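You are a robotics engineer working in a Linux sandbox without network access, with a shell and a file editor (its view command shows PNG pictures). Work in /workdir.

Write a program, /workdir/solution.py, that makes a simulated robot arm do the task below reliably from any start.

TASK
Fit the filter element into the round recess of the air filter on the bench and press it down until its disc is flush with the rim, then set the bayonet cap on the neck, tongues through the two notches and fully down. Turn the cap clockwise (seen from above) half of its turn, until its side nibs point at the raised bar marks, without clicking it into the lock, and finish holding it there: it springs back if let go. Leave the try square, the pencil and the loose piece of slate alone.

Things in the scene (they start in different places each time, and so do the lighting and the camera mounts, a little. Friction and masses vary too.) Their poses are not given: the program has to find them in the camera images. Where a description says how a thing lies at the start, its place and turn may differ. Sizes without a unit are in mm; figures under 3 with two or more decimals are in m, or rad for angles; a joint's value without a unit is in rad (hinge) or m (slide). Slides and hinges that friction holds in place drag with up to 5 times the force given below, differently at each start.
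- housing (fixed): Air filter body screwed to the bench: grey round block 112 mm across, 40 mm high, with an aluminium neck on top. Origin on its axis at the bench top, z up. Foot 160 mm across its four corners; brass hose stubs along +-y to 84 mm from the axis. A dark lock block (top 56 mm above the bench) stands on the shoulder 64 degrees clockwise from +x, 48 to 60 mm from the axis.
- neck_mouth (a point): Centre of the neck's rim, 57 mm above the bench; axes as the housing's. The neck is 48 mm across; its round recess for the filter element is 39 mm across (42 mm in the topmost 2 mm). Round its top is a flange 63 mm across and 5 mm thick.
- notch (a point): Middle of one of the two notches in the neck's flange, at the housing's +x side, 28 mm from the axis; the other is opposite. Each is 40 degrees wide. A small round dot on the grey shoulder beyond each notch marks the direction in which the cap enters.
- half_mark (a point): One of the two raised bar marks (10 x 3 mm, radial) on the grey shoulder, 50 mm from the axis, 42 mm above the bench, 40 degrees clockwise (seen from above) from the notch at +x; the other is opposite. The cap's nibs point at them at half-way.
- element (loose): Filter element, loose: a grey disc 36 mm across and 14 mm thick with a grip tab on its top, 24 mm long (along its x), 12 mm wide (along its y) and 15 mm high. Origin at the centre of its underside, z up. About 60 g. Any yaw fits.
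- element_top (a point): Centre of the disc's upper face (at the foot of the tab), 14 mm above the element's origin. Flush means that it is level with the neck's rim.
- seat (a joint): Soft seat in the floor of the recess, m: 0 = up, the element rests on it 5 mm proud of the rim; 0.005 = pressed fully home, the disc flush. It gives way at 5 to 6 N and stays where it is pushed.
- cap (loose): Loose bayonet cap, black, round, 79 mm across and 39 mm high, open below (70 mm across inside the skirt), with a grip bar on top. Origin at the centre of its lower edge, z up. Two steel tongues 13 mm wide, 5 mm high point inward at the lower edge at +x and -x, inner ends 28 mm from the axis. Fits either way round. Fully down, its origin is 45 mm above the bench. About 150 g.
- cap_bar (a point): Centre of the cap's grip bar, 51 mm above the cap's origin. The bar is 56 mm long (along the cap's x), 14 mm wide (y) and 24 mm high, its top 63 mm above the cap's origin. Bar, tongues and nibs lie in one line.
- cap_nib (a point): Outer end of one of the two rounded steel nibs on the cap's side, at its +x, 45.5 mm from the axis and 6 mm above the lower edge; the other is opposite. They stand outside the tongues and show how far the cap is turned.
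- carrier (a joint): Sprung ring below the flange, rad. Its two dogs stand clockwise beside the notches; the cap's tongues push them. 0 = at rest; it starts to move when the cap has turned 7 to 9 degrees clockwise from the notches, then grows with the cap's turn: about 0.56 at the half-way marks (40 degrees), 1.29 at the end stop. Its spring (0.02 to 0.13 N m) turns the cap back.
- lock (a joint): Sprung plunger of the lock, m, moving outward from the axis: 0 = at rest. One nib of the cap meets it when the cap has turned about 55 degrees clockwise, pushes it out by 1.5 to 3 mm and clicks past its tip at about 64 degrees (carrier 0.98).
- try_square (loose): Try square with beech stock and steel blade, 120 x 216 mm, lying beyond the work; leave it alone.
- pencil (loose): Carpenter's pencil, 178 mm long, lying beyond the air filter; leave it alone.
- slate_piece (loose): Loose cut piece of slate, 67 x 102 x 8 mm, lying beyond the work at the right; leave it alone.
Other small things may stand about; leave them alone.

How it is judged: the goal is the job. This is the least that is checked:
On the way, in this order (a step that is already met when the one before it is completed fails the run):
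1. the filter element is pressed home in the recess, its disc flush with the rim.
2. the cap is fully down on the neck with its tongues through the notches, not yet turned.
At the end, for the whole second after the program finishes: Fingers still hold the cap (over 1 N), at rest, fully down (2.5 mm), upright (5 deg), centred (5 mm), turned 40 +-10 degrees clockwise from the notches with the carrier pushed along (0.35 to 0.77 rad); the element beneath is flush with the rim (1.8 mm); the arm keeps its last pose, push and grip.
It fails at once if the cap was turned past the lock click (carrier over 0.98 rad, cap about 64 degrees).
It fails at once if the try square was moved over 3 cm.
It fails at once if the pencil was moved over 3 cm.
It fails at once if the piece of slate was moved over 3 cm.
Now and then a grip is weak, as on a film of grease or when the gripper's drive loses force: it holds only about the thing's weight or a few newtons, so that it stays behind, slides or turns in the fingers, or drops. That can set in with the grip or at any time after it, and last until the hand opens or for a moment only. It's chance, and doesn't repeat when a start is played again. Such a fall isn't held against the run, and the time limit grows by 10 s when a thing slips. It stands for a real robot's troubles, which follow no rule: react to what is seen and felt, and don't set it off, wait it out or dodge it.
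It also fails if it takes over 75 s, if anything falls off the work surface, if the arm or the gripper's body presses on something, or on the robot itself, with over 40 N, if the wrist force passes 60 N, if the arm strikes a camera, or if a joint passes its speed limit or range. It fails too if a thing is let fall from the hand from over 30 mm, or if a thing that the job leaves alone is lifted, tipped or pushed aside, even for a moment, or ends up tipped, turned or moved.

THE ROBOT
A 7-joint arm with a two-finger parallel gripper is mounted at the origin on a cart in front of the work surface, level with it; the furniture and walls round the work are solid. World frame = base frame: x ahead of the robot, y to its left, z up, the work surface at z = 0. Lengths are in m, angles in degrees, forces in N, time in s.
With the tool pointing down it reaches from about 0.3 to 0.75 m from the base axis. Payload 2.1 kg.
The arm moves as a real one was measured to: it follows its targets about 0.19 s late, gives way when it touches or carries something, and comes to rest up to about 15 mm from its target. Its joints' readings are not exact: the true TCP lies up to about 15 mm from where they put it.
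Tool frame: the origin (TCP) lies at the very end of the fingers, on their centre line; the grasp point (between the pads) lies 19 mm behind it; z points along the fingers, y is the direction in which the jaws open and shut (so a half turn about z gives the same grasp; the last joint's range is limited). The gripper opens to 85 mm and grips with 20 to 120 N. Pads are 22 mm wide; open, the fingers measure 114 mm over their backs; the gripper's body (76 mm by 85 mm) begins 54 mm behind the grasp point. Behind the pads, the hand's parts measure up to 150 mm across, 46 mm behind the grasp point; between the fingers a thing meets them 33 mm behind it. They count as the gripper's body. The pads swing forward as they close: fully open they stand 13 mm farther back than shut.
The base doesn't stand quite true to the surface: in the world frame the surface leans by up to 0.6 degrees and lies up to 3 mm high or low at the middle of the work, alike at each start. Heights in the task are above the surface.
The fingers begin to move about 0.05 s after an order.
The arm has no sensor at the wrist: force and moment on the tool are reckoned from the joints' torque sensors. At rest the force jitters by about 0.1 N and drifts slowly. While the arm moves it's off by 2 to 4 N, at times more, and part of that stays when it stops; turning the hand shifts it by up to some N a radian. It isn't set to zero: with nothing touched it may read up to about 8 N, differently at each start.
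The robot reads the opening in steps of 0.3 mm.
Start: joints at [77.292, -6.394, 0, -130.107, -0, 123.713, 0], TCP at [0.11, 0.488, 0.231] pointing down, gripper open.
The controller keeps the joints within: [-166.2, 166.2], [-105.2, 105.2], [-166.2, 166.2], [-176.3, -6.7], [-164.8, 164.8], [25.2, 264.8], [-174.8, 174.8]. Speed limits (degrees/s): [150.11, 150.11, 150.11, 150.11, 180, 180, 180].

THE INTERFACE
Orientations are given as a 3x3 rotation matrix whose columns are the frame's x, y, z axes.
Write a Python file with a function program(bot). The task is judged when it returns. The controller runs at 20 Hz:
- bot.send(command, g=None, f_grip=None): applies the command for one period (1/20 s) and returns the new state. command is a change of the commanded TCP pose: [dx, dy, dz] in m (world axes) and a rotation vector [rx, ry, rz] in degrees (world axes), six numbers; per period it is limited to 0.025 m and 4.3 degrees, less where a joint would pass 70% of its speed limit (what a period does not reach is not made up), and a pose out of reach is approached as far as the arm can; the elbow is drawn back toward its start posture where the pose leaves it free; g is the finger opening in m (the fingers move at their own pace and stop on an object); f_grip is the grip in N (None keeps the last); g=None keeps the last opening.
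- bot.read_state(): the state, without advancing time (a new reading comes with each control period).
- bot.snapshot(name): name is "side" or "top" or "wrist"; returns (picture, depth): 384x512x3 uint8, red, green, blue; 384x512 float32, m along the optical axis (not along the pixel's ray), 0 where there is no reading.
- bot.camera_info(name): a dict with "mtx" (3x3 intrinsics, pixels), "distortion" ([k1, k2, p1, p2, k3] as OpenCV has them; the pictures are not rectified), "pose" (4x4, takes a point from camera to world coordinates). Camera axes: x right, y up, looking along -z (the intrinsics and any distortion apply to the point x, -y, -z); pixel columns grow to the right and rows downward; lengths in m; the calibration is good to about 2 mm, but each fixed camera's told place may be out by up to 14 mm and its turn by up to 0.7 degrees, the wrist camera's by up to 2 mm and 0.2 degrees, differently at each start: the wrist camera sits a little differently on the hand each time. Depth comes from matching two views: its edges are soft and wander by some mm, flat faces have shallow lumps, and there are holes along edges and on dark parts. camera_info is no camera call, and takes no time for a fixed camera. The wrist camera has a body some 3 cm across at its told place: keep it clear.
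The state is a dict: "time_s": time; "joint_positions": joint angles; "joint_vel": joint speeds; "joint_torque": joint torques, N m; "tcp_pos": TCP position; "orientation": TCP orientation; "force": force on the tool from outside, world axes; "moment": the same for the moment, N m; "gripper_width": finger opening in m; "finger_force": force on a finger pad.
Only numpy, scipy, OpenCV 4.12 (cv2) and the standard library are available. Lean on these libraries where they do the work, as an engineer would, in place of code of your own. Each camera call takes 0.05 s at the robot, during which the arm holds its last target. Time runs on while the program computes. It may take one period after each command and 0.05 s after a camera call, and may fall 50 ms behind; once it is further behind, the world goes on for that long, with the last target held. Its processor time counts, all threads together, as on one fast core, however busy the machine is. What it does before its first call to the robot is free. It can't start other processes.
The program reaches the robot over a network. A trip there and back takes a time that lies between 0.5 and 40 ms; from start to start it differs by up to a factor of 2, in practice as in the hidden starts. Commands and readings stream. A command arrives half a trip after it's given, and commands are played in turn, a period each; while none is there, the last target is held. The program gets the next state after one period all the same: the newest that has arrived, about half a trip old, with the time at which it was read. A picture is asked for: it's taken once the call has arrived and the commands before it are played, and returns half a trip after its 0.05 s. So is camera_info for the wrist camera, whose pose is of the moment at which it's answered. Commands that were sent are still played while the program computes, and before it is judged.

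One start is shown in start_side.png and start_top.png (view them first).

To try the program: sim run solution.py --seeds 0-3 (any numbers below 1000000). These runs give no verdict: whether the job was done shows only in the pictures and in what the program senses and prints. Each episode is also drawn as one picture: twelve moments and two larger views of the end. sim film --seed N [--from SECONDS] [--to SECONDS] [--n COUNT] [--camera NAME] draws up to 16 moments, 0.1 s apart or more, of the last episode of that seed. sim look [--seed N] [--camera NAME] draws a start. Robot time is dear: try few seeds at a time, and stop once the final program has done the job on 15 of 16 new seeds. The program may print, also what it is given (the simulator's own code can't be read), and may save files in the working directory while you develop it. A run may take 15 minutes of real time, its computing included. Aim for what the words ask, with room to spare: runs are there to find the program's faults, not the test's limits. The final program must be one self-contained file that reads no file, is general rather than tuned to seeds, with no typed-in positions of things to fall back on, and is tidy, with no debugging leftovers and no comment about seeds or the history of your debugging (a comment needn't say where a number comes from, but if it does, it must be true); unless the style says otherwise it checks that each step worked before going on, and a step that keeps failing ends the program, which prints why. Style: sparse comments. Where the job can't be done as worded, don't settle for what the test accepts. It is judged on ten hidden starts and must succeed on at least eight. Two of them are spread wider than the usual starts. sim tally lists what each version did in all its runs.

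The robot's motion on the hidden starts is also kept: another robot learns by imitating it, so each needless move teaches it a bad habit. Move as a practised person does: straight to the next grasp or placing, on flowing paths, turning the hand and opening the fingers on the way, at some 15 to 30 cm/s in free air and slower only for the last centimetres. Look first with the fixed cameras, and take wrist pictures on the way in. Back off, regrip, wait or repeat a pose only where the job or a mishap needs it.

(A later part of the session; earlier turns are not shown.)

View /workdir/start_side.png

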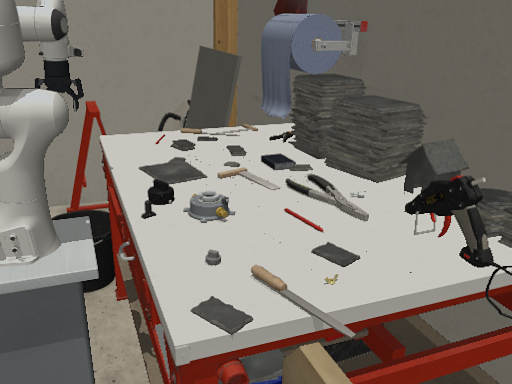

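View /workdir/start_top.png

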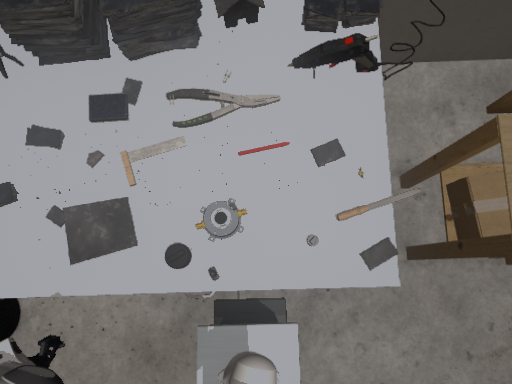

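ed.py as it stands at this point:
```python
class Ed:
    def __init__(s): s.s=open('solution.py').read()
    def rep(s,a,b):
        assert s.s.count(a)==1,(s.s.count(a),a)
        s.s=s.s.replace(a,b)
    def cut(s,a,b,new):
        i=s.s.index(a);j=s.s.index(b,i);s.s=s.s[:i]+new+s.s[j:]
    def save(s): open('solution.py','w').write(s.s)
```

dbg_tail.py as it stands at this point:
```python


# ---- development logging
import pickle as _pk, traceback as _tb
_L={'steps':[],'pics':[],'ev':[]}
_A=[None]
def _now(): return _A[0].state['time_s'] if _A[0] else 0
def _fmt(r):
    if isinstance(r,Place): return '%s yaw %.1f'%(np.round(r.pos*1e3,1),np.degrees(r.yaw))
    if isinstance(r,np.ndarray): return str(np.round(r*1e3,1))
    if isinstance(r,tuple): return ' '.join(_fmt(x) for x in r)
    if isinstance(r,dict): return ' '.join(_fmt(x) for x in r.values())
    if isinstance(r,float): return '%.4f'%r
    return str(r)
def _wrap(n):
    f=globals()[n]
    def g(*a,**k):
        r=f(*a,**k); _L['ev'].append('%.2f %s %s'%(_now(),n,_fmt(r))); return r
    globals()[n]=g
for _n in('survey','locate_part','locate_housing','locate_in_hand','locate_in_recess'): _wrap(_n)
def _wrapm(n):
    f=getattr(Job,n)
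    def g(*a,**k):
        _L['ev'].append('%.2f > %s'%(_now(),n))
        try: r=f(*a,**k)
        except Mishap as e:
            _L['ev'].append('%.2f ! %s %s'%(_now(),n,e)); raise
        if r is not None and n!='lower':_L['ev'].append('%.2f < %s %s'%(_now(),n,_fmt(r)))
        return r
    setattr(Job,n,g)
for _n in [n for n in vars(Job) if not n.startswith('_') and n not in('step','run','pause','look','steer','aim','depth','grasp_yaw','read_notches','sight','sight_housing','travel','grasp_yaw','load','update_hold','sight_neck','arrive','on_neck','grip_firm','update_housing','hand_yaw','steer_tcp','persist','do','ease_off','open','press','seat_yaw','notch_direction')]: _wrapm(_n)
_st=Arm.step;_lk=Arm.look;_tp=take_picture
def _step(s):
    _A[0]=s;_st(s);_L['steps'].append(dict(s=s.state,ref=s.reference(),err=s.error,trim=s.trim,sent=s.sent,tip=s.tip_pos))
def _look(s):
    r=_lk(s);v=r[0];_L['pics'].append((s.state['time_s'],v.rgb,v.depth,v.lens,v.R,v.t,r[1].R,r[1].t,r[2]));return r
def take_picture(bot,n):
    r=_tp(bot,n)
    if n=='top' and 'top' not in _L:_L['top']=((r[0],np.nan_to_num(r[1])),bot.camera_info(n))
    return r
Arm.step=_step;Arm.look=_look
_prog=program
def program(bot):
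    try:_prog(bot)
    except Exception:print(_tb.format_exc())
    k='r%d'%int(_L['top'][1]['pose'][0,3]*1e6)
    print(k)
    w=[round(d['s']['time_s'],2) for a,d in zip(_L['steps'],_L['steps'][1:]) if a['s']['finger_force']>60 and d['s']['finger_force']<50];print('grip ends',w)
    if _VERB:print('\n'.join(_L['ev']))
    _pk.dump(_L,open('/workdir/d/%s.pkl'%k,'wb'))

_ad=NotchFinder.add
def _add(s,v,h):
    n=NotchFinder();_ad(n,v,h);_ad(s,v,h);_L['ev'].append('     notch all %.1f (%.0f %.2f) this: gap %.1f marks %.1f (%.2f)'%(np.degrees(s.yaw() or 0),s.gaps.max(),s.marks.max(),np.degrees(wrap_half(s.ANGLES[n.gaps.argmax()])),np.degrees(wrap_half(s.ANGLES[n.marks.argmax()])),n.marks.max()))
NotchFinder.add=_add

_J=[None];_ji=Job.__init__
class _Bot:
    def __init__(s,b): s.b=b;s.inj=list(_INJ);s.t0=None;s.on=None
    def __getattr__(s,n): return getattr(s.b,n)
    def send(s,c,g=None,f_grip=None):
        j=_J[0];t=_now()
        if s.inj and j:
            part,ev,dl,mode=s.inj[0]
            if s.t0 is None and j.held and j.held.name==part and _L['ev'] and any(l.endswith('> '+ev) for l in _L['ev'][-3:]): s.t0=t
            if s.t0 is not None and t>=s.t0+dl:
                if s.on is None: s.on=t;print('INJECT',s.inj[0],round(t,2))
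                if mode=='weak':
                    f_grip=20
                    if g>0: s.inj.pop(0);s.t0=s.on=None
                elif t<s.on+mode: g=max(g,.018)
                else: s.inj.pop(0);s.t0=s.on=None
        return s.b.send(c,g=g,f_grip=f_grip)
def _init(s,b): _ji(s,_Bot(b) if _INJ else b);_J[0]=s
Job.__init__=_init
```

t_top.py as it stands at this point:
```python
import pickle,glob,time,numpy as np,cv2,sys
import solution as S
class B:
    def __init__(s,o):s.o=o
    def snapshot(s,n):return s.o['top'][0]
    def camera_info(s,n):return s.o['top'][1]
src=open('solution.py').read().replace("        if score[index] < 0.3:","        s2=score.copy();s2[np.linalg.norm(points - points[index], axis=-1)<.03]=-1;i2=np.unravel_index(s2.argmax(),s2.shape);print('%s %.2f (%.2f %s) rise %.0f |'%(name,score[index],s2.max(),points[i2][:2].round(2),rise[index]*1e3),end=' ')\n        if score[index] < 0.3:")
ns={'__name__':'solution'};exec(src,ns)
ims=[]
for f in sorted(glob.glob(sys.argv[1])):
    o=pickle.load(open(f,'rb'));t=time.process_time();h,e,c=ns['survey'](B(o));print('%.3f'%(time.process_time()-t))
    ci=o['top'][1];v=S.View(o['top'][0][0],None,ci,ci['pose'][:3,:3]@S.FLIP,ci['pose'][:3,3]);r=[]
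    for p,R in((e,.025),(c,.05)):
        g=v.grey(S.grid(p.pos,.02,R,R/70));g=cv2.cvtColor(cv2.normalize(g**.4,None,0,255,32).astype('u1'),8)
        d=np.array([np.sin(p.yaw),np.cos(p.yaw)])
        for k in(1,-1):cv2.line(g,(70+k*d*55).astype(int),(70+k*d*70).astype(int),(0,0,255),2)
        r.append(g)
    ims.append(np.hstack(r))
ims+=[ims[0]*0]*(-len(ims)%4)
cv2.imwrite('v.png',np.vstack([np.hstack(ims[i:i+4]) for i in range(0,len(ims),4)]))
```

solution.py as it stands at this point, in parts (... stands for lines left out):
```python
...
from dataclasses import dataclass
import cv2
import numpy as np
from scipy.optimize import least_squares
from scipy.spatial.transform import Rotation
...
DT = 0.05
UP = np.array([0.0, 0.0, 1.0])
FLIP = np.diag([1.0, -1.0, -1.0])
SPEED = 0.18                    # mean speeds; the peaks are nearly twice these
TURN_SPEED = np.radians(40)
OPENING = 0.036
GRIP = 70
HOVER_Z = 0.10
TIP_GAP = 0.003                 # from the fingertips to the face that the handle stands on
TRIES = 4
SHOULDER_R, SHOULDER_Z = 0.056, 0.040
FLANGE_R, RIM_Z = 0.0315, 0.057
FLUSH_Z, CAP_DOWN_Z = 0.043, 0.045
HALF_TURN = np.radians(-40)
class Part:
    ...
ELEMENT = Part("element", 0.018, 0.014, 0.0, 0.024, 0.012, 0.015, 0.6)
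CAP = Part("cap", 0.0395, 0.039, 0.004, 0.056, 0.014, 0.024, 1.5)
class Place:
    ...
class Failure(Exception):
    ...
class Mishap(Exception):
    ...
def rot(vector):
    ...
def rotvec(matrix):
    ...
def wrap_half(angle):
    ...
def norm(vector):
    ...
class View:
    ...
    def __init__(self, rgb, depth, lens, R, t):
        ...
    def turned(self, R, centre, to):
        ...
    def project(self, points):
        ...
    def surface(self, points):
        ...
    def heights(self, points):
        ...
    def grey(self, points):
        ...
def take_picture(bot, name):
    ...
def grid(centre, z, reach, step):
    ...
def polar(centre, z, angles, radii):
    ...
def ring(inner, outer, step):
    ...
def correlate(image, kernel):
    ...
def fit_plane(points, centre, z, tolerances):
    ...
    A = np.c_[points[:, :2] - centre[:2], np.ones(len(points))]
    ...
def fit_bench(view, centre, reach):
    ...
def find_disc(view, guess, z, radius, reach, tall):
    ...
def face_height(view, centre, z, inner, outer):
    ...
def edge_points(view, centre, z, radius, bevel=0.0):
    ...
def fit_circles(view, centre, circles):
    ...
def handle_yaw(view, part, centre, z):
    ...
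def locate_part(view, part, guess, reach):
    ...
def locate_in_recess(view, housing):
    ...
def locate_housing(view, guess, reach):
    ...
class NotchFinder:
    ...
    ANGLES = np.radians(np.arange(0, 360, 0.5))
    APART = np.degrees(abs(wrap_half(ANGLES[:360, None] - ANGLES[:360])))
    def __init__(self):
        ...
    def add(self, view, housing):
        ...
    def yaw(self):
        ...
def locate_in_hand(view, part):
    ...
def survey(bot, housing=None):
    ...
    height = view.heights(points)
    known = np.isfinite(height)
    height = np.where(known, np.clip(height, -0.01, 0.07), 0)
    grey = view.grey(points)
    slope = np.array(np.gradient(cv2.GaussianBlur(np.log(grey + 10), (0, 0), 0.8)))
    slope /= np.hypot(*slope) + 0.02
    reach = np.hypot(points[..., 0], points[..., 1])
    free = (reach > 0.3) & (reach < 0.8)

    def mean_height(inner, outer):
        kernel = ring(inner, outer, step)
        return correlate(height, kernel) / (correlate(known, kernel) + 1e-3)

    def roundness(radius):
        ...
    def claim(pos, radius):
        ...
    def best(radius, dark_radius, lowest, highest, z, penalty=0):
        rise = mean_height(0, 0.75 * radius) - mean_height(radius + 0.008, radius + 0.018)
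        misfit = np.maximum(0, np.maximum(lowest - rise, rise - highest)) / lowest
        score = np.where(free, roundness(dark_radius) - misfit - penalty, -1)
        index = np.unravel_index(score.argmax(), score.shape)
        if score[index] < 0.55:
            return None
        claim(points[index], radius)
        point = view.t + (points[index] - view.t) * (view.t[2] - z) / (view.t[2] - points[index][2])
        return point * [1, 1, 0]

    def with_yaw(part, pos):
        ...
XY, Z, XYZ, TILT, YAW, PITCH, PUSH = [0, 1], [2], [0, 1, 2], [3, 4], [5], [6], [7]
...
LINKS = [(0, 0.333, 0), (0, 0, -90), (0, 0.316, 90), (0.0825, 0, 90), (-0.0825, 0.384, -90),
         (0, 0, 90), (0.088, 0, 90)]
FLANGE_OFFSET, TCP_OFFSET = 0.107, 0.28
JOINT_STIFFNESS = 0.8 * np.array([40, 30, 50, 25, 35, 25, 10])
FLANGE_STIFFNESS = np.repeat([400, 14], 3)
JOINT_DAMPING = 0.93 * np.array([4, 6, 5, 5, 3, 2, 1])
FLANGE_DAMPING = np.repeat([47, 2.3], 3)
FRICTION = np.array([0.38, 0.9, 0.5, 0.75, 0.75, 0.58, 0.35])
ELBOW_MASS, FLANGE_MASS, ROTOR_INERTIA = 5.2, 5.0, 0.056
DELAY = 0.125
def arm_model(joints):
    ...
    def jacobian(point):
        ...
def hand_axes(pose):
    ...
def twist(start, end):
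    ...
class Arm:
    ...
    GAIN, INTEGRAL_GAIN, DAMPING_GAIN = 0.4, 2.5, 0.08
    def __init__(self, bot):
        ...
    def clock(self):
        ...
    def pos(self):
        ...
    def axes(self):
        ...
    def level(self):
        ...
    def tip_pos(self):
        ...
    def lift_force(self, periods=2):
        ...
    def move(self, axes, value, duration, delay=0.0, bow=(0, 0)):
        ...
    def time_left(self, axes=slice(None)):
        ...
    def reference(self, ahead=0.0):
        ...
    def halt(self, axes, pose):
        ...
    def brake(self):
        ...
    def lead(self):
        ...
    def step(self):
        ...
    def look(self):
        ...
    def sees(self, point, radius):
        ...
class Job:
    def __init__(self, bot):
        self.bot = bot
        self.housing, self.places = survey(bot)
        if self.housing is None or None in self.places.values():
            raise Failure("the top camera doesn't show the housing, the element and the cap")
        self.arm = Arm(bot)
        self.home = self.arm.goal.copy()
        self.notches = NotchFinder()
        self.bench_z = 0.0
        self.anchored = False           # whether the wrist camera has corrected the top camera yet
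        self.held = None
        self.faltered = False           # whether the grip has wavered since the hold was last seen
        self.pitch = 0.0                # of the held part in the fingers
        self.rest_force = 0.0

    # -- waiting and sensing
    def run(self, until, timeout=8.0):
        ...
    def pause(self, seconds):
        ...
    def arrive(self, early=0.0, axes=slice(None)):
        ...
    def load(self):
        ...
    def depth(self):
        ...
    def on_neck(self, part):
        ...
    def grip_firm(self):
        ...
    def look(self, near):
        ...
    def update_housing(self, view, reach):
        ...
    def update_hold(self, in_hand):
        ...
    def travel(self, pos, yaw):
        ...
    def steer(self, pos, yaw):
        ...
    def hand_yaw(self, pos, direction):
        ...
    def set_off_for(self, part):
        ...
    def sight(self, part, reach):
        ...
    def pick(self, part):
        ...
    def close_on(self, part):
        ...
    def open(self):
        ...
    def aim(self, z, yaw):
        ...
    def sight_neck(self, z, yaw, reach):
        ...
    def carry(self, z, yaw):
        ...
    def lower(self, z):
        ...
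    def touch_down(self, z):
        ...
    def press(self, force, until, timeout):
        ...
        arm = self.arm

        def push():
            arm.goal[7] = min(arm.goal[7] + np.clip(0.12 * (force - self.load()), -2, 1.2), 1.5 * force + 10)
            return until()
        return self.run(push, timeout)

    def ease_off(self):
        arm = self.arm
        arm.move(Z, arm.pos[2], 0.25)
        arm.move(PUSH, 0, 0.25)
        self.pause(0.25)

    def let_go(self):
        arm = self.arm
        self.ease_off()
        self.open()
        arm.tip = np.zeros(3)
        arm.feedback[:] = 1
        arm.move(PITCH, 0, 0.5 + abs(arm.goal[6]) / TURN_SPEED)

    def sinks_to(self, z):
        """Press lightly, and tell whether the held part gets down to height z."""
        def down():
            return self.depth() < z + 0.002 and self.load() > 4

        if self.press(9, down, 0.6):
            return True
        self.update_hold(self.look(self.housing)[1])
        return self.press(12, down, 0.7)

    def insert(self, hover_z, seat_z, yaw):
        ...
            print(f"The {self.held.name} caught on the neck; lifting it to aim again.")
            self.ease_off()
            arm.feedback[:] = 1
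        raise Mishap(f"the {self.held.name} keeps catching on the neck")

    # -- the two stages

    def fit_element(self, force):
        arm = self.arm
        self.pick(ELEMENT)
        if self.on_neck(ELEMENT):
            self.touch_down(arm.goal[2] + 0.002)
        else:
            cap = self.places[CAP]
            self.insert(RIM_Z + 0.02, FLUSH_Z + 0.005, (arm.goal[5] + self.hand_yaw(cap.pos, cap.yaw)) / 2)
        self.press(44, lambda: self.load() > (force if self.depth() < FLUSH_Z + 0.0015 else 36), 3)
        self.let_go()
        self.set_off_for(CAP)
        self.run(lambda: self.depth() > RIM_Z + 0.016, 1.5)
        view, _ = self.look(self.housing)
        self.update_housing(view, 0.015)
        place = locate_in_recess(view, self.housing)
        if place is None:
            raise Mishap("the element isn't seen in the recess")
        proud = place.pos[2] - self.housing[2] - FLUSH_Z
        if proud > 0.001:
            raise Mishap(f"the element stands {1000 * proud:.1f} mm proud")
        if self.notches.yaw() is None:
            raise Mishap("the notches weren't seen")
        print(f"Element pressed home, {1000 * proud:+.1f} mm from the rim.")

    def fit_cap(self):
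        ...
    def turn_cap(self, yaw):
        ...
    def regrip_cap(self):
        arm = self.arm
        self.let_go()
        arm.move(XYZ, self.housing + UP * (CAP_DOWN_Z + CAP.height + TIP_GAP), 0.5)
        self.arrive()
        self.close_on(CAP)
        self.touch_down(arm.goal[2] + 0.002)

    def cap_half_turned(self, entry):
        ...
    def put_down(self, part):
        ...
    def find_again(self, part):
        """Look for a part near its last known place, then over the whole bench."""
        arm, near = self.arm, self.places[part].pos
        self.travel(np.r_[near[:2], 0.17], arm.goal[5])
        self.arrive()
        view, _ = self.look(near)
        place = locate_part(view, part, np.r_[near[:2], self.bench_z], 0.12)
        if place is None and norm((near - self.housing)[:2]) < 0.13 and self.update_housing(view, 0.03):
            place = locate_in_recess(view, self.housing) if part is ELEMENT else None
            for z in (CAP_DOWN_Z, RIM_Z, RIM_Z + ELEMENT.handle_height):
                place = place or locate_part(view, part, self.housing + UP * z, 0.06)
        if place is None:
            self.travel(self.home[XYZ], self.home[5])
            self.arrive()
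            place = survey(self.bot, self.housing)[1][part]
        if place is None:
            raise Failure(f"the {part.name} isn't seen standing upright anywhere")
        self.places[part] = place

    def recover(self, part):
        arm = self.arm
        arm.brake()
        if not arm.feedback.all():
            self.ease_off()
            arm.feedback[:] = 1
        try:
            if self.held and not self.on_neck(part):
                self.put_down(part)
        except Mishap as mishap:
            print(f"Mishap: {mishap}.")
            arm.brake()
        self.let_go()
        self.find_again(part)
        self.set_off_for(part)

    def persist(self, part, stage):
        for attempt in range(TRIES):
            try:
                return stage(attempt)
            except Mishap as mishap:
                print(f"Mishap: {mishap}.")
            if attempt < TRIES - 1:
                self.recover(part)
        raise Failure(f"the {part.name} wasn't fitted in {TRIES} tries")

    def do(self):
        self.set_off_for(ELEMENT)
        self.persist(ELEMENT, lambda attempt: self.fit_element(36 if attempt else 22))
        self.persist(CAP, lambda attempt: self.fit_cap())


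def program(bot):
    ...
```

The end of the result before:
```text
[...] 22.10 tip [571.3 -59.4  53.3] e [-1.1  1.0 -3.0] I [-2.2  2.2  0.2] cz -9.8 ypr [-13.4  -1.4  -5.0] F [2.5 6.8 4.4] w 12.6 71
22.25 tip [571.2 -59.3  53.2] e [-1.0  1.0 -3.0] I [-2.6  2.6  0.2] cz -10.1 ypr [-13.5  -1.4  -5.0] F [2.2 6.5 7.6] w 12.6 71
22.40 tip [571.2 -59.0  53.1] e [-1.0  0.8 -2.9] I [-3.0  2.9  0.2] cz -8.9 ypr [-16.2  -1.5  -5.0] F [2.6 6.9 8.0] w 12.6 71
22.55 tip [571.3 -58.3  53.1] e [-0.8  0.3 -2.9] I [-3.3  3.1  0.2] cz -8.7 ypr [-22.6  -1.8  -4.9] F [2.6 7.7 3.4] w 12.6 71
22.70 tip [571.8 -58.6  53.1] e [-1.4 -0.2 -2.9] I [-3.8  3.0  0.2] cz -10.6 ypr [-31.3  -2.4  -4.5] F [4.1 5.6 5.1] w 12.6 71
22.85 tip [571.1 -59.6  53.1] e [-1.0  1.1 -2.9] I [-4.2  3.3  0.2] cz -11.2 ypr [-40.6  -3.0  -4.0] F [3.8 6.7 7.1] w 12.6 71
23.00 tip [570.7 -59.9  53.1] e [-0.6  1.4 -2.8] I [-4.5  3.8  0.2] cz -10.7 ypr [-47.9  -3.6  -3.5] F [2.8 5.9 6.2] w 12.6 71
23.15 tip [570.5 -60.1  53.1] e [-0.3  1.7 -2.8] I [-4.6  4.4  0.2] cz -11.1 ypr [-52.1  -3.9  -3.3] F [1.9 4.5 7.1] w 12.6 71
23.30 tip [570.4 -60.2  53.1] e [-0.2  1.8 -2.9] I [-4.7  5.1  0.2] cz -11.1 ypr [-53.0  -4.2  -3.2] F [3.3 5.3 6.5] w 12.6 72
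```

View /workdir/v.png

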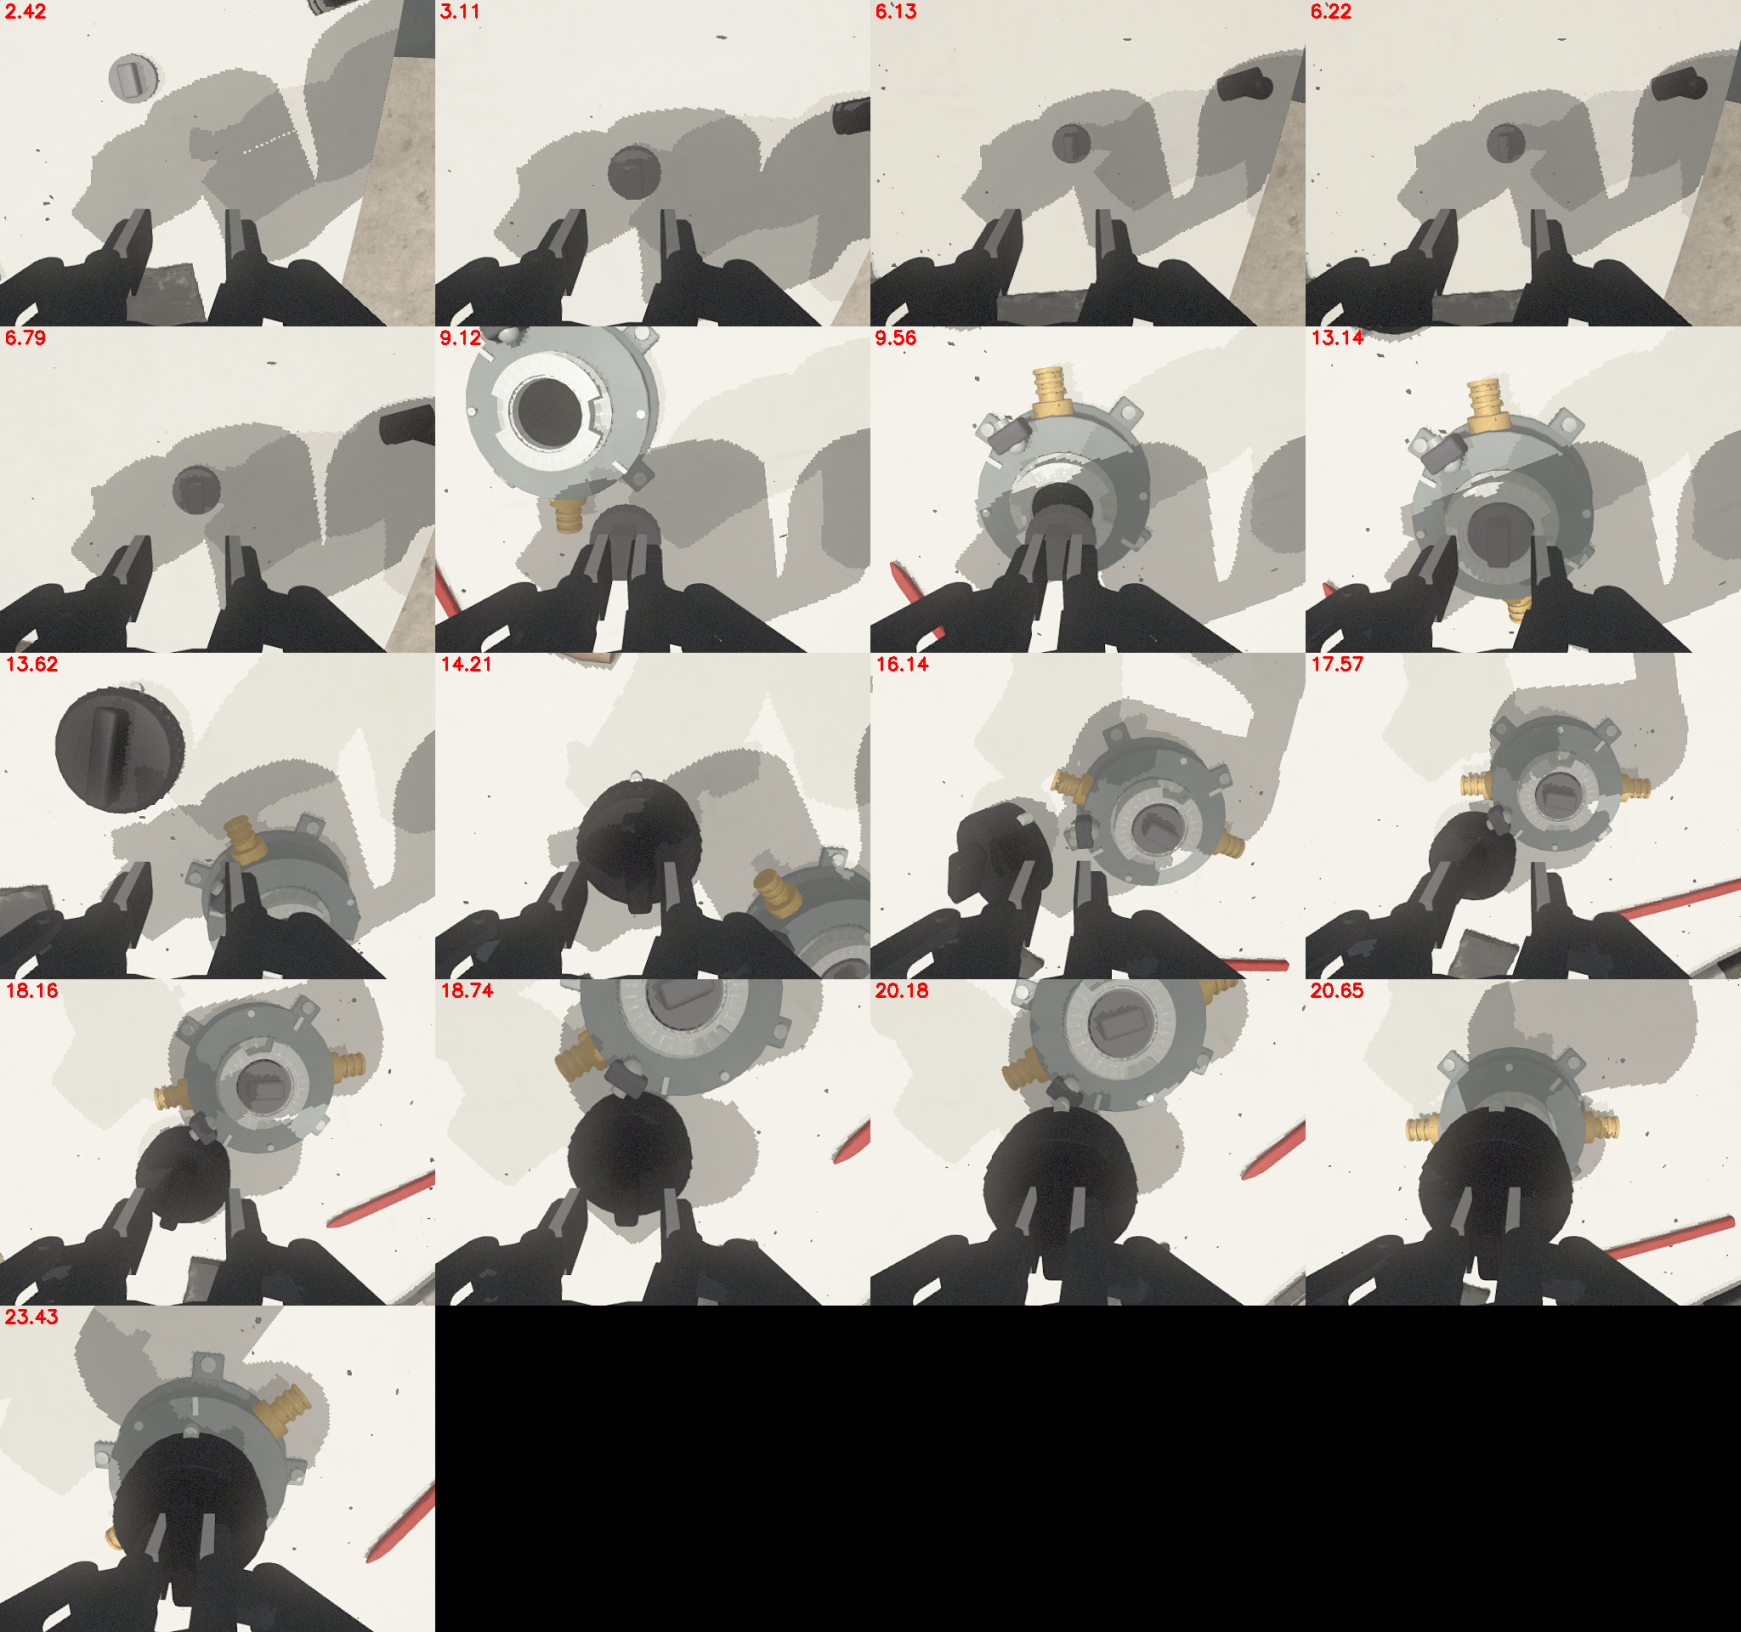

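```bash
cd /workdir; python3 - <<'E'
from ed import Ed
e=Ed();rep=e.rep
rep("def fit_element(self, force):","def fit_element(self):")
rep("""        if self.on_neck(ELEMENT):
            self.touch_down""","""        force = FULL_PRESS if self.on_neck(ELEMENT) else PRESS
        if self.on_neck(ELEMENT):
            self.touch_down""")
rep("self.press(44, lambda: self.load() > (force if self.depth() < FLUSH_Z + 0.0015 else 36), 3)","""self.press(FULL_PRESS + 6,
                   lambda: self.load() > (force if self.depth() < FLUSH_Z + 0.0015 else FULL_PRESS), 3)""")
rep("GRIP = 70\n","GRIP = 70\nPRESS, FULL_PRESS = 22, 34      # on an element that is felt to be home, and on one that isn't\n")
rep("return stage(attempt)","return stage()")
rep("lambda attempt: self.fit_element(36 if attempt else 22)","self.fit_element")
rep("lambda attempt: self.fit_cap()","self.fit_cap")
e.save()
d=open('dbg_tail.py').read()
d=d.replace("""                    f_grip=20
""","""                    s.weak=g==0
""").replace("        return s.b.send(c,g=g,f_grip=f_grip)","        return s.fix(s.b.send(c,g=g,f_grip=f_grip))\n    weak=False\n    def fix(s,r): return dict(r,finger_force=min(3,r['finger_force'])) if s.weak else r\n    def read_state(s): return s.fix(s.b.read_state())")
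open('dbg_tail.py','w').write(d)
E
f(){ grep -v -e notch\ all -e 'locate_housing \[' -e survey -e '> sinks' -e '> set_off' -e '! '; }
bash go.sh 15 1 "[('element','lower',0.0,0.3),('cap','lower',0.0,0.3),('cap','turn_cap',0.4,'weak')]" | f; bash go.sh 16 1 "[('element','carry',1.25,0.3),('cap','carry',1.15,0.3)]" | f
```

```text
seed 15: ran (30.64 s, 0.16 s of it while the program computed)
  peaks (forces smoothed over 0.04 s; joint_speed as a share of its limit): {'wrist_N': 42.69, 'joint_speed': 0.54}
  printed:
    INJECT ('element', 'lower', 0.0, 0.3) 7.94
    Mishap: the element slipped out of the fingers.
    Element pressed home, +0.0 mm from the rim.
    INJECT ('cap', 'lower', 0.0, 0.3) 18.66
    Mishap: the cap slipped out of the fingers.
    INJECT ('cap', 'turn_cap', 0.4, 'weak') 23.08
    The cap isn't held firmly at the marks; turning back to grip it again.
    Holding the cap at 40.2 degrees, +0.2 mm from fully down.
    r336819
    grip ends [8.04, 11.57, 18.76]
    0.00 > fit_element
    0.00 > pick
    4.16 locate_part [ 433.8 -249.9    7.2] yaw 88.5
    4.89 locate_part [ 432.3 -250.6    7. ] yaw 85.5
    5.44 > close_on
    5.74 > insert
    5.74 > carry
    7.57 locate_in_hand [ -1.2  -2.5 -14.3] 0.0000
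    7.94 locate_in_hand [ -1.2  -2.4 -14.3] 0.0000
    7.94 > lower
    8.19 > touch_down
    8.44 > recover
    8.44 > let_go
    8.99 > find_again
    9.97 locate_part None
    9.97 locate_in_recess [500.3 -45.2  54. ] yaw 24.0
    9.97 > fit_element
    9.97 > pick
    10.04 locate_in_recess [500.2 -45.   54. ] yaw 24.0
    10.62 locate_in_recess [501.1 -44.7  54.1] yaw 22.5
    11.02 > close_on
    11.32 > touch_down
    13.47 > let_go
    14.45 locate_in_recess [501.2 -44.4  50.9] yaw 22.5
    14.45 > fit_cap
    14.45 > pick
    15.32 locate_part [466.7 211.3   5.5] yaw -42.0
    16.00 locate_part [466.7 213.    4.4] yaw -43.5
    16.45 > close_on
    16.70 > insert
    16.70 > carry
    18.33 locate_in_hand [ -1.   -2.  -40.4] 0.0000
    18.66 locate_in_hand [ -0.9  -2.1 -40.4] 0.0000
    18.66 > lower
    19.16 > recover
    19.16 > let_go
    19.71 > find_again
    20.48 locate_part None
    20.48 locate_part [497.2 -42.   51.6] yaw -25.5
    20.48 > fit_cap
    20.48 > pick
    20.56 locate_part [497.2 -41.7  52. ] yaw -25.5
    21.13 locate_part [497.6 -41.6  52.1] yaw -25.5
    21.58 > close_on
    21.83 > touch_down
    22.68 < sinks_to True
    22.68 > turn_cap
    24.03 > cap_half_turned
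    24.11 locate_in_hand [  1.   -2.3 -39.1] 0.0000
    24.11 < cap_half_turned False
    24.11 > turn_cap
    25.46 > regrip_cap
    25.46 > let_go
    26.41 > close_on
    26.66 > touch_down
    27.84 locate_in_hand [  4.6  -2.  -45.1] 0.0000
    27.84 < sinks_to True
    27.84 > turn_cap
    29.19 > cap_half_turned
    29.27 locate_in_hand [  4.5  -2.3 -45.1] 0.0000
    29.27 < cap_half_turned True
seed 15 drawn, picture: /workdir/pics/film_27_15.png
1 run
seed 16: ran (25.6 s, 0.12 s of it while the program computed)
  peaks (forces smoothed over 0.04 s; joint_speed as a share of its limit): {'wrist_N': 41.99, 'joint_speed': 0.52}
  printed:
    INJECT ('element', 'carry', 1.25, 0.3) 5.4
    Mishap: the element slipped out of the fingers.
    Element pressed home, +0.1 mm from the rim.
    INJECT ('cap', 'carry', 1.15, 0.3) 15.12
    Mishap: the cap slipped out of the fingers.
    Holding the cap at 40.1 degrees, +0.3 mm from fully down.
    r320487
    grip ends [5.5, 11.14, 15.22]
    0.00 > fit_element
    0.00 > pick
    2.59 locate_part [567.3 257.2   4.8] yaw -52.5
    3.27 locate_part [564.8 255.8   5.6] yaw -52.5
    3.82 > close_on
    4.12 > insert
    4.12 > carry
    5.15 locate_in_hand [ -0.3  -0.4 -17.3] 0.0000
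    5.58 locate_in_hand [ -0.9  -0.2 -20.5] 0.0000
    5.58 > lower
    5.92 > recover
    5.92 > let_go
    6.47 > find_again
    7.40 locate_part None
    7.40 locate_in_recess [461.  108.7  53.7] yaw -57.0
    7.40 > fit_element
    7.40 > pick
    7.47 locate_in_recess [460.2 108.1  54.1] yaw -58.5
    8.04 locate_in_recess [460.1 109.1  54. ] yaw -57.0
    8.44 > close_on
    8.74 > touch_down
    10.79 > let_go
    11.82 locate_in_recess [460.2 109.2  48.8] yaw -57.0
    11.82 > fit_cap
    11.82 > pick
    12.69 locate_part [ 548.9 -116.     7.5] yaw -88.5
    13.28 locate_part [ 548.6 -117.1    7.5] yaw -88.5
    13.68 > close_on
    13.93 > insert
    13.93 > carry
    15.62 > recover
    15.62 > let_go
    16.18 > find_again
    17.05 locate_part [513.4 -61.8   7.2] yaw 64.5
    17.05 > fit_cap
    17.05 > pick
    17.58 locate_part [514.2 -63.3   6.4] yaw 64.5
    18.31 locate_part [512.9 -62.3   7.5] yaw 64.5
    18.76 > close_on
    19.01 > insert
    19.01 > carry
    20.79 locate_in_hand [  0.2  -0.6 -40.6] 0.0000
    21.27 locate_in_hand [  0.3  -0.7 -40.6] 0.0000
    21.27 > lower
    21.62 > touch_down
    22.87 < sinks_to True
    22.87 < sinks_to True
    22.87 > turn_cap
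    24.22 > cap_half_turned
    24.29 locate_in_hand [  0.2  -0.8 -40.6] 0.0000
    24.29 < cap_half_turned True
seed 16 drawn, picture: /workdir/pics/film_28_16.png
1 run
```

```bash
cd /workdir; python3 - <<'E'
from ed import Ed
e=Ed();rep=e.rep
rep("        force = FULL_PRESS if self.on_neck(ELEMENT) else PRESS\n","")
rep("""        self.press(FULL_PRESS + 6,
                   lambda: self.load() > (force if self.depth() < FLUSH_Z + 0.0015 else FULL_PRESS), 3)""","""        self.press(FULL_PRESS + 6, self.pressed_home, 3)""")
rep("    def fit_element(self):","""    def pressed_home(self):
        deep = self.depth() < FLUSH_Z + 0.0015 and not self.stood_proud
        return self.load() > (PRESS if deep else FULL_PRESS)

    def fit_element(self):""")
rep("        if proud > 0.001:\n","        if proud > 0.001:\n            self.stood_proud = True\n")
rep("        self.rest_force = 0.0\n","        self.rest_force = 0.0\n        self.stood_proud = False\n")
e.cut("    def ease_off(self)","    def sinks_to",'''    def ease_off(self):
        arm = self.arm
        arm.move(PUSH, 0, 0.25)
        if not arm.feedback[2]:
            arm.move(Z, arm.pos[2], 0.25)
            self.pause(0.25)

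    def let_go(self):
        arm = self.arm
        self.ease_off()
        self.open()
        arm.tip = np.zeros(3)
        arm.feedback[:] = 1
        arm.move(PITCH, 0, 0.5 + abs(arm.goal[6]) / TURN_SPEED)

''')
rep("""        if not arm.feedback.all():
            self.ease_off()
            arm.feedback[:] = 1
        try:
            if self.held and not self.on_neck(part):
""","""        try:
            if self.held and not self.on_neck(part):
                self.ease_off()
                arm.feedback[:] = 1
""")
rep("""        self.arrive()
        self.close_on(CAP)""","""        self.run(lambda: arm.time_left() == 0 and norm(arm.error[:3]) < 0.002, 1.5)
        self.close_on(CAP)""")
rep("reach > 0.3)","reach > 0.28)")
e.save()
s=open('t_top.py').read().replace("if score[index] < 0.3:","if score[index] < 0.55:").replace("%s %.2f (","%.2f (").replace("(name,score","(score").replace("h,e,c=ns['survey'](B(o))","h,pl=ns['survey'](B(o));e,c=pl.values()")
open('t_top.py','w').write(s)
d=open('dbg_tail.py').read()+"\nexec(_X)\n";open('dbg_tail.py','w').write(d)
E
python3 t_top.py 'd/r*.pkl'
cat > go.sh <<'E'
(cat solution.py; echo "_VERB=${2:-1}; _INJ=${3:-[]}; _X='''$4'''"; cat dbg_tail.py) > dev.py; sim run dev.py --seeds $1
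E
f(){ grep -v -e notch\ all -e 'locate_housing \[' -e survey -e '> sinks' -e '> set_off' -e '! '; }
bash go.sh 17 1 "[]" "
_n=[0];_lo=Job.lower
def _l(s,z):
    _n[0]+=1
    if _n[0] in(1,3): s.arm.move(XY,s.arm.goal[XY]+[0,.006],.4)
    _lo(s,z)
Job.lower=_l
_ph=Job.pressed_home
Job.pressed_home=lambda s:_ph(s) if s.stood_proud else True
" | f
bash go.sh 18 1 "[('cap','carry',0.3,0.3)]" "
_fa=Job.find_again
def _f(s,p):
    s.places[p].pos=np.array([.5,-np.sign(s.places[p].pos[1])*.2,0]);_fa(s,p)
Job.find_again=_f
" | f
```

```text
0.96 (0.38 [ 0.54 -0.14]) rise 42 | 0.91 (0.10 [ 0.56 -0.13]) rise 42 | 0.86 (0.55 [ 0.47 -0.33]) rise 14 | 0.170
0.96 (0.49 [0.46 0.29]) rise 43 | 0.94 (0.07 [0.42 0.26]) rise 46 | 0.81 (0.57 [ 0.46 -0.32]) rise 15 | 0.155
0.96 (0.51 [0.45 0.24]) rise 41 | 0.94 (0.04 [0.46 0.24]) rise 42 | 0.81 (0.63 [ 0.48 -0.3 ]) rise 15 | 0.161
0.96 (0.47 [0.64 0.12]) rise 41 | 0.88 (0.16 [0.64 0.15]) rise 46 | 0.80 (0.59 [0.31 0.09]) rise 14 | 0.174
0.96 (0.45 [0.5  0.25]) rise 40 | 0.91 (0.05 [0.5  0.26]) rise 40 | 0.83 (0.54 [0.3 0.1]) rise 16 | 0.154
0.96 (0.43 [ 0.61 -0.18]) rise 42 | 0.86 (-0.02 [ 0.6 -0.2]) rise 43 | 0.74 (0.56 [ 0.48 -0.3 ]) rise 16 | 0.171
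0.96 (0.40 [0.42 0.24]) rise 37 | 0.90 (0.07 [0.44 0.25]) rise 44 | 0.82 (0.59 [ 0.49 -0.31]) rise 15 | 0.185
0.93 (0.30 [0.55 0.2 ]) rise 43 | 0.85 (0.04 [0.57 0.2 ]) rise 42 | 0.80 (0.54 [ 0.48 -0.32]) rise 19 | 0.179
0.93 (0.41 [0.46 0.24]) rise 41 | 0.86 (-0.01 [0.48 0.24]) rise 47 | 0.73 (0.51 [ 0.48 -0.31]) rise 15 | 0.163
0.93 (0.38 [ 0.42 -0.23]) rise 41 | 0.89 (-0.09 [ 0.4  -0.25]) rise 46 | 0.78 (0.57 [ 0.48 -0.31]) rise 20 | 0.151
0.96 (0.32 [ 0.4  -0.17]) rise 38 | 0.93 (-0.08 [ 0.44 -0.17]) rise 44 | 0.87 (0.57 [ 0.49 -0.32]) rise 20 | 0.181
0.96 (0.39 [ 0.53 -0.26]) rise 39 | 0.92 (-0.04 [ 0.54 -0.26]) rise 44 | 0.85 (0.53 [0.29 0.11]) rise 21 | 0.152
0.94 (0.35 [ 0.6  -0.22]) rise 41 | 0.86 (-0.03 [ 0.6  -0.24]) rise 44 | 0.71 (0.57 [ 0.49 -0.31]) rise 20 | 0.168
0.96 (0.39 [ 0.57 -0.14]) rise 43 | 0.89 (0.04 [ 0.58 -0.13]) rise 46 | 0.83 (0.58 [ 0.48 -0.32]) rise 13 | 0.157
seed 17: ran (31.47 s, 0.17 s of it while the program computed)
  peaks (forces smoothed over 0.04 s; joint_speed as a share of its limit): {'wrist_N': 40.95, 'joint_speed': 0.36}
  printed:
    The element caught on the neck; lifting it to aim again.
    Mishap: the element stands 5.0 mm proud.
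    Element pressed home, +0.1 mm from the rim.
    The cap caught on the neck; lifting it to aim again.
    Holding the cap at 40.3 degrees, +0.0 mm from fully down.
    r344992
    grip ends [17.8]
    0.00 > fit_element
    0.00 > pick
    4.12 locate_part [ 400.1 -259.8    8.3] yaw -3.0
    4.85 locate_part [ 398.9 -261.     9. ] yaw 1.5
    5.40 > close_on
    5.70 > insert
    5.70 > carry
    7.72 locate_in_hand [ -1.   -0.8 -16.2] 0.0000
    8.06 locate_in_hand [ -1.   -0.7 -16.2] 0.0000
    8.06 > lower
    8.36 > touch_down
    9.79 locate_in_hand [ -4.1  -0.5 -13.1] 0.0000
    10.49 < sinks_to False
    10.74 > carry
    10.82 locate_in_hand [ -3.6  -0.4 -13.3] 0.0000
    11.19 locate_in_hand [ -3.   -0.6 -14.4] 0.0000
    11.19 > lower
    11.44 > touch_down
    12.14 < sinks_to True
    12.14 > let_go
    13.12 locate_in_recess [641.4 -72.9  57.2] yaw -1.5
    13.12 > recover
    13.12 > let_go
    13.12 > find_again
    14.00 locate_part None
    14.00 locate_in_recess [640.2 -71.9  57.4] yaw -3.0
    14.00 > fit_element
    14.00 > pick
    14.07 locate_in_recess [640.6 -72.3  58. ] yaw -3.0
    14.65 locate_in_recess [641.1 -72.8  57.7] yaw -3.0
    15.05 > close_on
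    15.35 > touch_down
    15.85 > pressed_home
    15.85 < pressed_home False
    15.90 > pressed_home
    15.90 < pressed_home False
    15.95 > pressed_home
    15.95 < pressed_home False
    16.00 > pressed_home
    16.00 < pressed_home False
    16.05 > pressed_home
    16.05 < pressed_home False
    16.10 > pressed_home
    16.10 < pressed_home False
    16.15 > pressed_home
    16.15 < pressed_home False
    16.20 > pressed_home
    16.20 < pressed_home False
    16.25 > pressed_home
    16.25 < pressed_home False
    16.30 > pressed_home
    16.30 < pressed_home False
    16.35 > pressed_home
    16.35 < pressed_home False
    16.40 > pressed_home
    16.40 < pressed_home False
    16.45 > pressed_home
    16.45 < pressed_home False
    16.50 > pressed_home
    16.50 < pressed_home False
    16.55 > pressed_home
    16.55 < pressed_home False
    16.60 > pressed_home
    16.60 < pressed_home False
    16.65 > pressed_home
    16.65 < pressed_home False
    16.70 > pressed_home
    16.70 < pressed_home False
    16.75 > pressed_home
    16.75 < pressed_home False
    16.80 > pressed_home
    16.80 < pressed_home False
    16.85 > pressed_home
    16.85 < pressed_home False
    16.90 > pressed_home
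    16.90 < pressed_home False
    16.95 > pressed_home
    16.95 < pressed_home False
    17.00 > pressed_home
    17.00 < pressed_home False
    17.05 > pressed_home
    17.05 < pressed_home False
    17.10 > pressed_home
    17.10 < pressed_home False
    17.15 > pressed_home
    17.15 < pressed_home False
    17.20 > pressed_home
    17.20 < pressed_home False
    17.25 > pressed_home
    17.25 < pressed_home False
    17.30 > pressed_home
    17.30 < pressed_home False
    17.35 > pressed_home
    17.35 < pressed_home False
    17.40 > pressed_home
    17.40 < pressed_home False
    17.45 > pressed_home
    17.45 < pressed_home True
    17.45 > let_go
    18.48 locate_in_recess [641.4 -72.7  52.3] yaw -4.5
    18.48 > fit_cap
    18.48 > pick
    19.90 locate_part [436.8 259.8   6. ] yaw -1.5
    20.62 locate_part [436.8 262.6   4.9] yaw -3.0
    21.07 > close_on
    21.32 > insert
    21.32 > carry
    23.61 locate_in_hand [  0.4  -0.1 -40.6] 0.0000
    24.04 locate_in_hand [  0.1  -0.6 -40.5] 0.0000
    24.04 > lower
    24.54 > touch_down
    25.82 locate_in_hand [ -0.   -0.7 -40.5] 0.0000
    26.52 < sinks_to False
    26.77 > carry
    26.84 locate_in_hand [  0.2  -0.3 -40.6] 0.0000
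    27.22 locate_in_hand [  0.4  -0.5 -40.6] 0.0000
    27.22 > lower
    27.57 > touch_down
    28.67 < sinks_to True
    28.67 < sinks_to True
    28.67 > turn_cap
    30.02 > cap_half_turned
    30.10 locate_in_hand [  0.1  -0.5 -40.5] 0.0000
    30.10 < cap_half_turned True
seed 17 drawn, picture: /workdir/pics/film_29_17.png
1 run
seed 18: ran (32.88 s, 0.23 s of it while the program computed)
  peaks (forces smoothed over 0.04 s; joint_speed as a share of its limit): {'wrist_N': 23.01, 'joint_speed': 0.36}
  printed:
    Element pressed home, +0.1 mm from the rim.
    INJECT ('cap', 'carry', 0.3, 0.3) 14.02
    Mishap: the cap slipped out of the fingers.
    Holding the cap at 40.1 degrees, -0.1 mm from fully down.
    r325636
    grip ends [10.2, 14.12]
    0.00 > fit_element
    0.00 > pick
    4.47 locate_part [ 494.4 -285.6    9.7] yaw 19.5
    5.20 locate_part [ 494.  -285.8    9.3] yaw 19.5
    5.75 > close_on
    6.05 > insert
    6.05 > carry
    7.72 locate_in_hand [ -1.7   0.2 -16.1] 0.0000
    8.10 locate_in_hand [ -1.8   0.1 -16.1] 0.0000
    8.10 > lower
    8.35 > touch_down
    9.05 < sinks_to True
    9.05 > pressed_home
    9.05 < pressed_home False
    9.10 > pressed_home
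    9.10 < pressed_home False
    9.15 > pressed_home
    9.15 < pressed_home False
    9.20 > pressed_home
    9.20 < pressed_home False
    9.25 > pressed_home
    9.25 < pressed_home False
    9.30 > pressed_home
    9.30 < pressed_home False
    9.35 > pressed_home
    9.35 < pressed_home False
    9.40 > pressed_home
    9.40 < pressed_home False
    9.45 > pressed_home
    9.45 < pressed_home False
    9.50 > pressed_home
    9.50 < pressed_home False
    9.55 > pressed_home
    9.55 < pressed_home False
    9.60 > pressed_home
    9.60 < pressed_home False
    9.65 > pressed_home
    9.65 < pressed_home False
    9.70 > pressed_home
    9.70 < pressed_home False
    9.75 > pressed_home
    9.75 < pressed_home False
    9.80 > pressed_home
    9.80 < pressed_home False
    9.85 > pressed_home
    9.85 < pressed_home True
    9.85 > let_go
    10.88 locate_in_recess [613.5 -72.1  53.3] yaw 30.0
    10.88 > fit_cap
    10.88 > pick
    12.06 locate_part None
    12.38 locate_part [636.1 214.5   7.3] yaw 48.0
    12.97 locate_part [636.4 214.9   6.1] yaw 45.0
    13.42 > close_on
    13.67 > insert
    13.67 > carry
    14.52 > recover
    14.52 > let_go
    14.82 > find_again
    17.34 locate_part None
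    22.29 > fit_cap
    22.29 > pick
    25.52 locate_part [637.8 221.9   7. ] yaw 42.0
    26.09 locate_part [637.4 221.8   7. ] yaw 45.0
    26.49 > close_on
    26.74 > insert
    26.74 > carry
    28.47 locate_in_hand [  0.9  -0.2 -40.6] 0.0000
    28.90 locate_in_hand [  0.8   0.1 -40.7] 0.0000
    28.90 > lower
    29.25 > touch_down
    30.10 < sinks_to True
    30.10 < sinks_to True
    30.10 > turn_cap
    31.45 > cap_half_turned
    31.52 locate_in_hand [  0.9  -0.1 -40.6] 0.0000
    31.52 < cap_half_turned True
seed 18 drawn, picture: /workdir/pics/film_30_18.png
1 run
```

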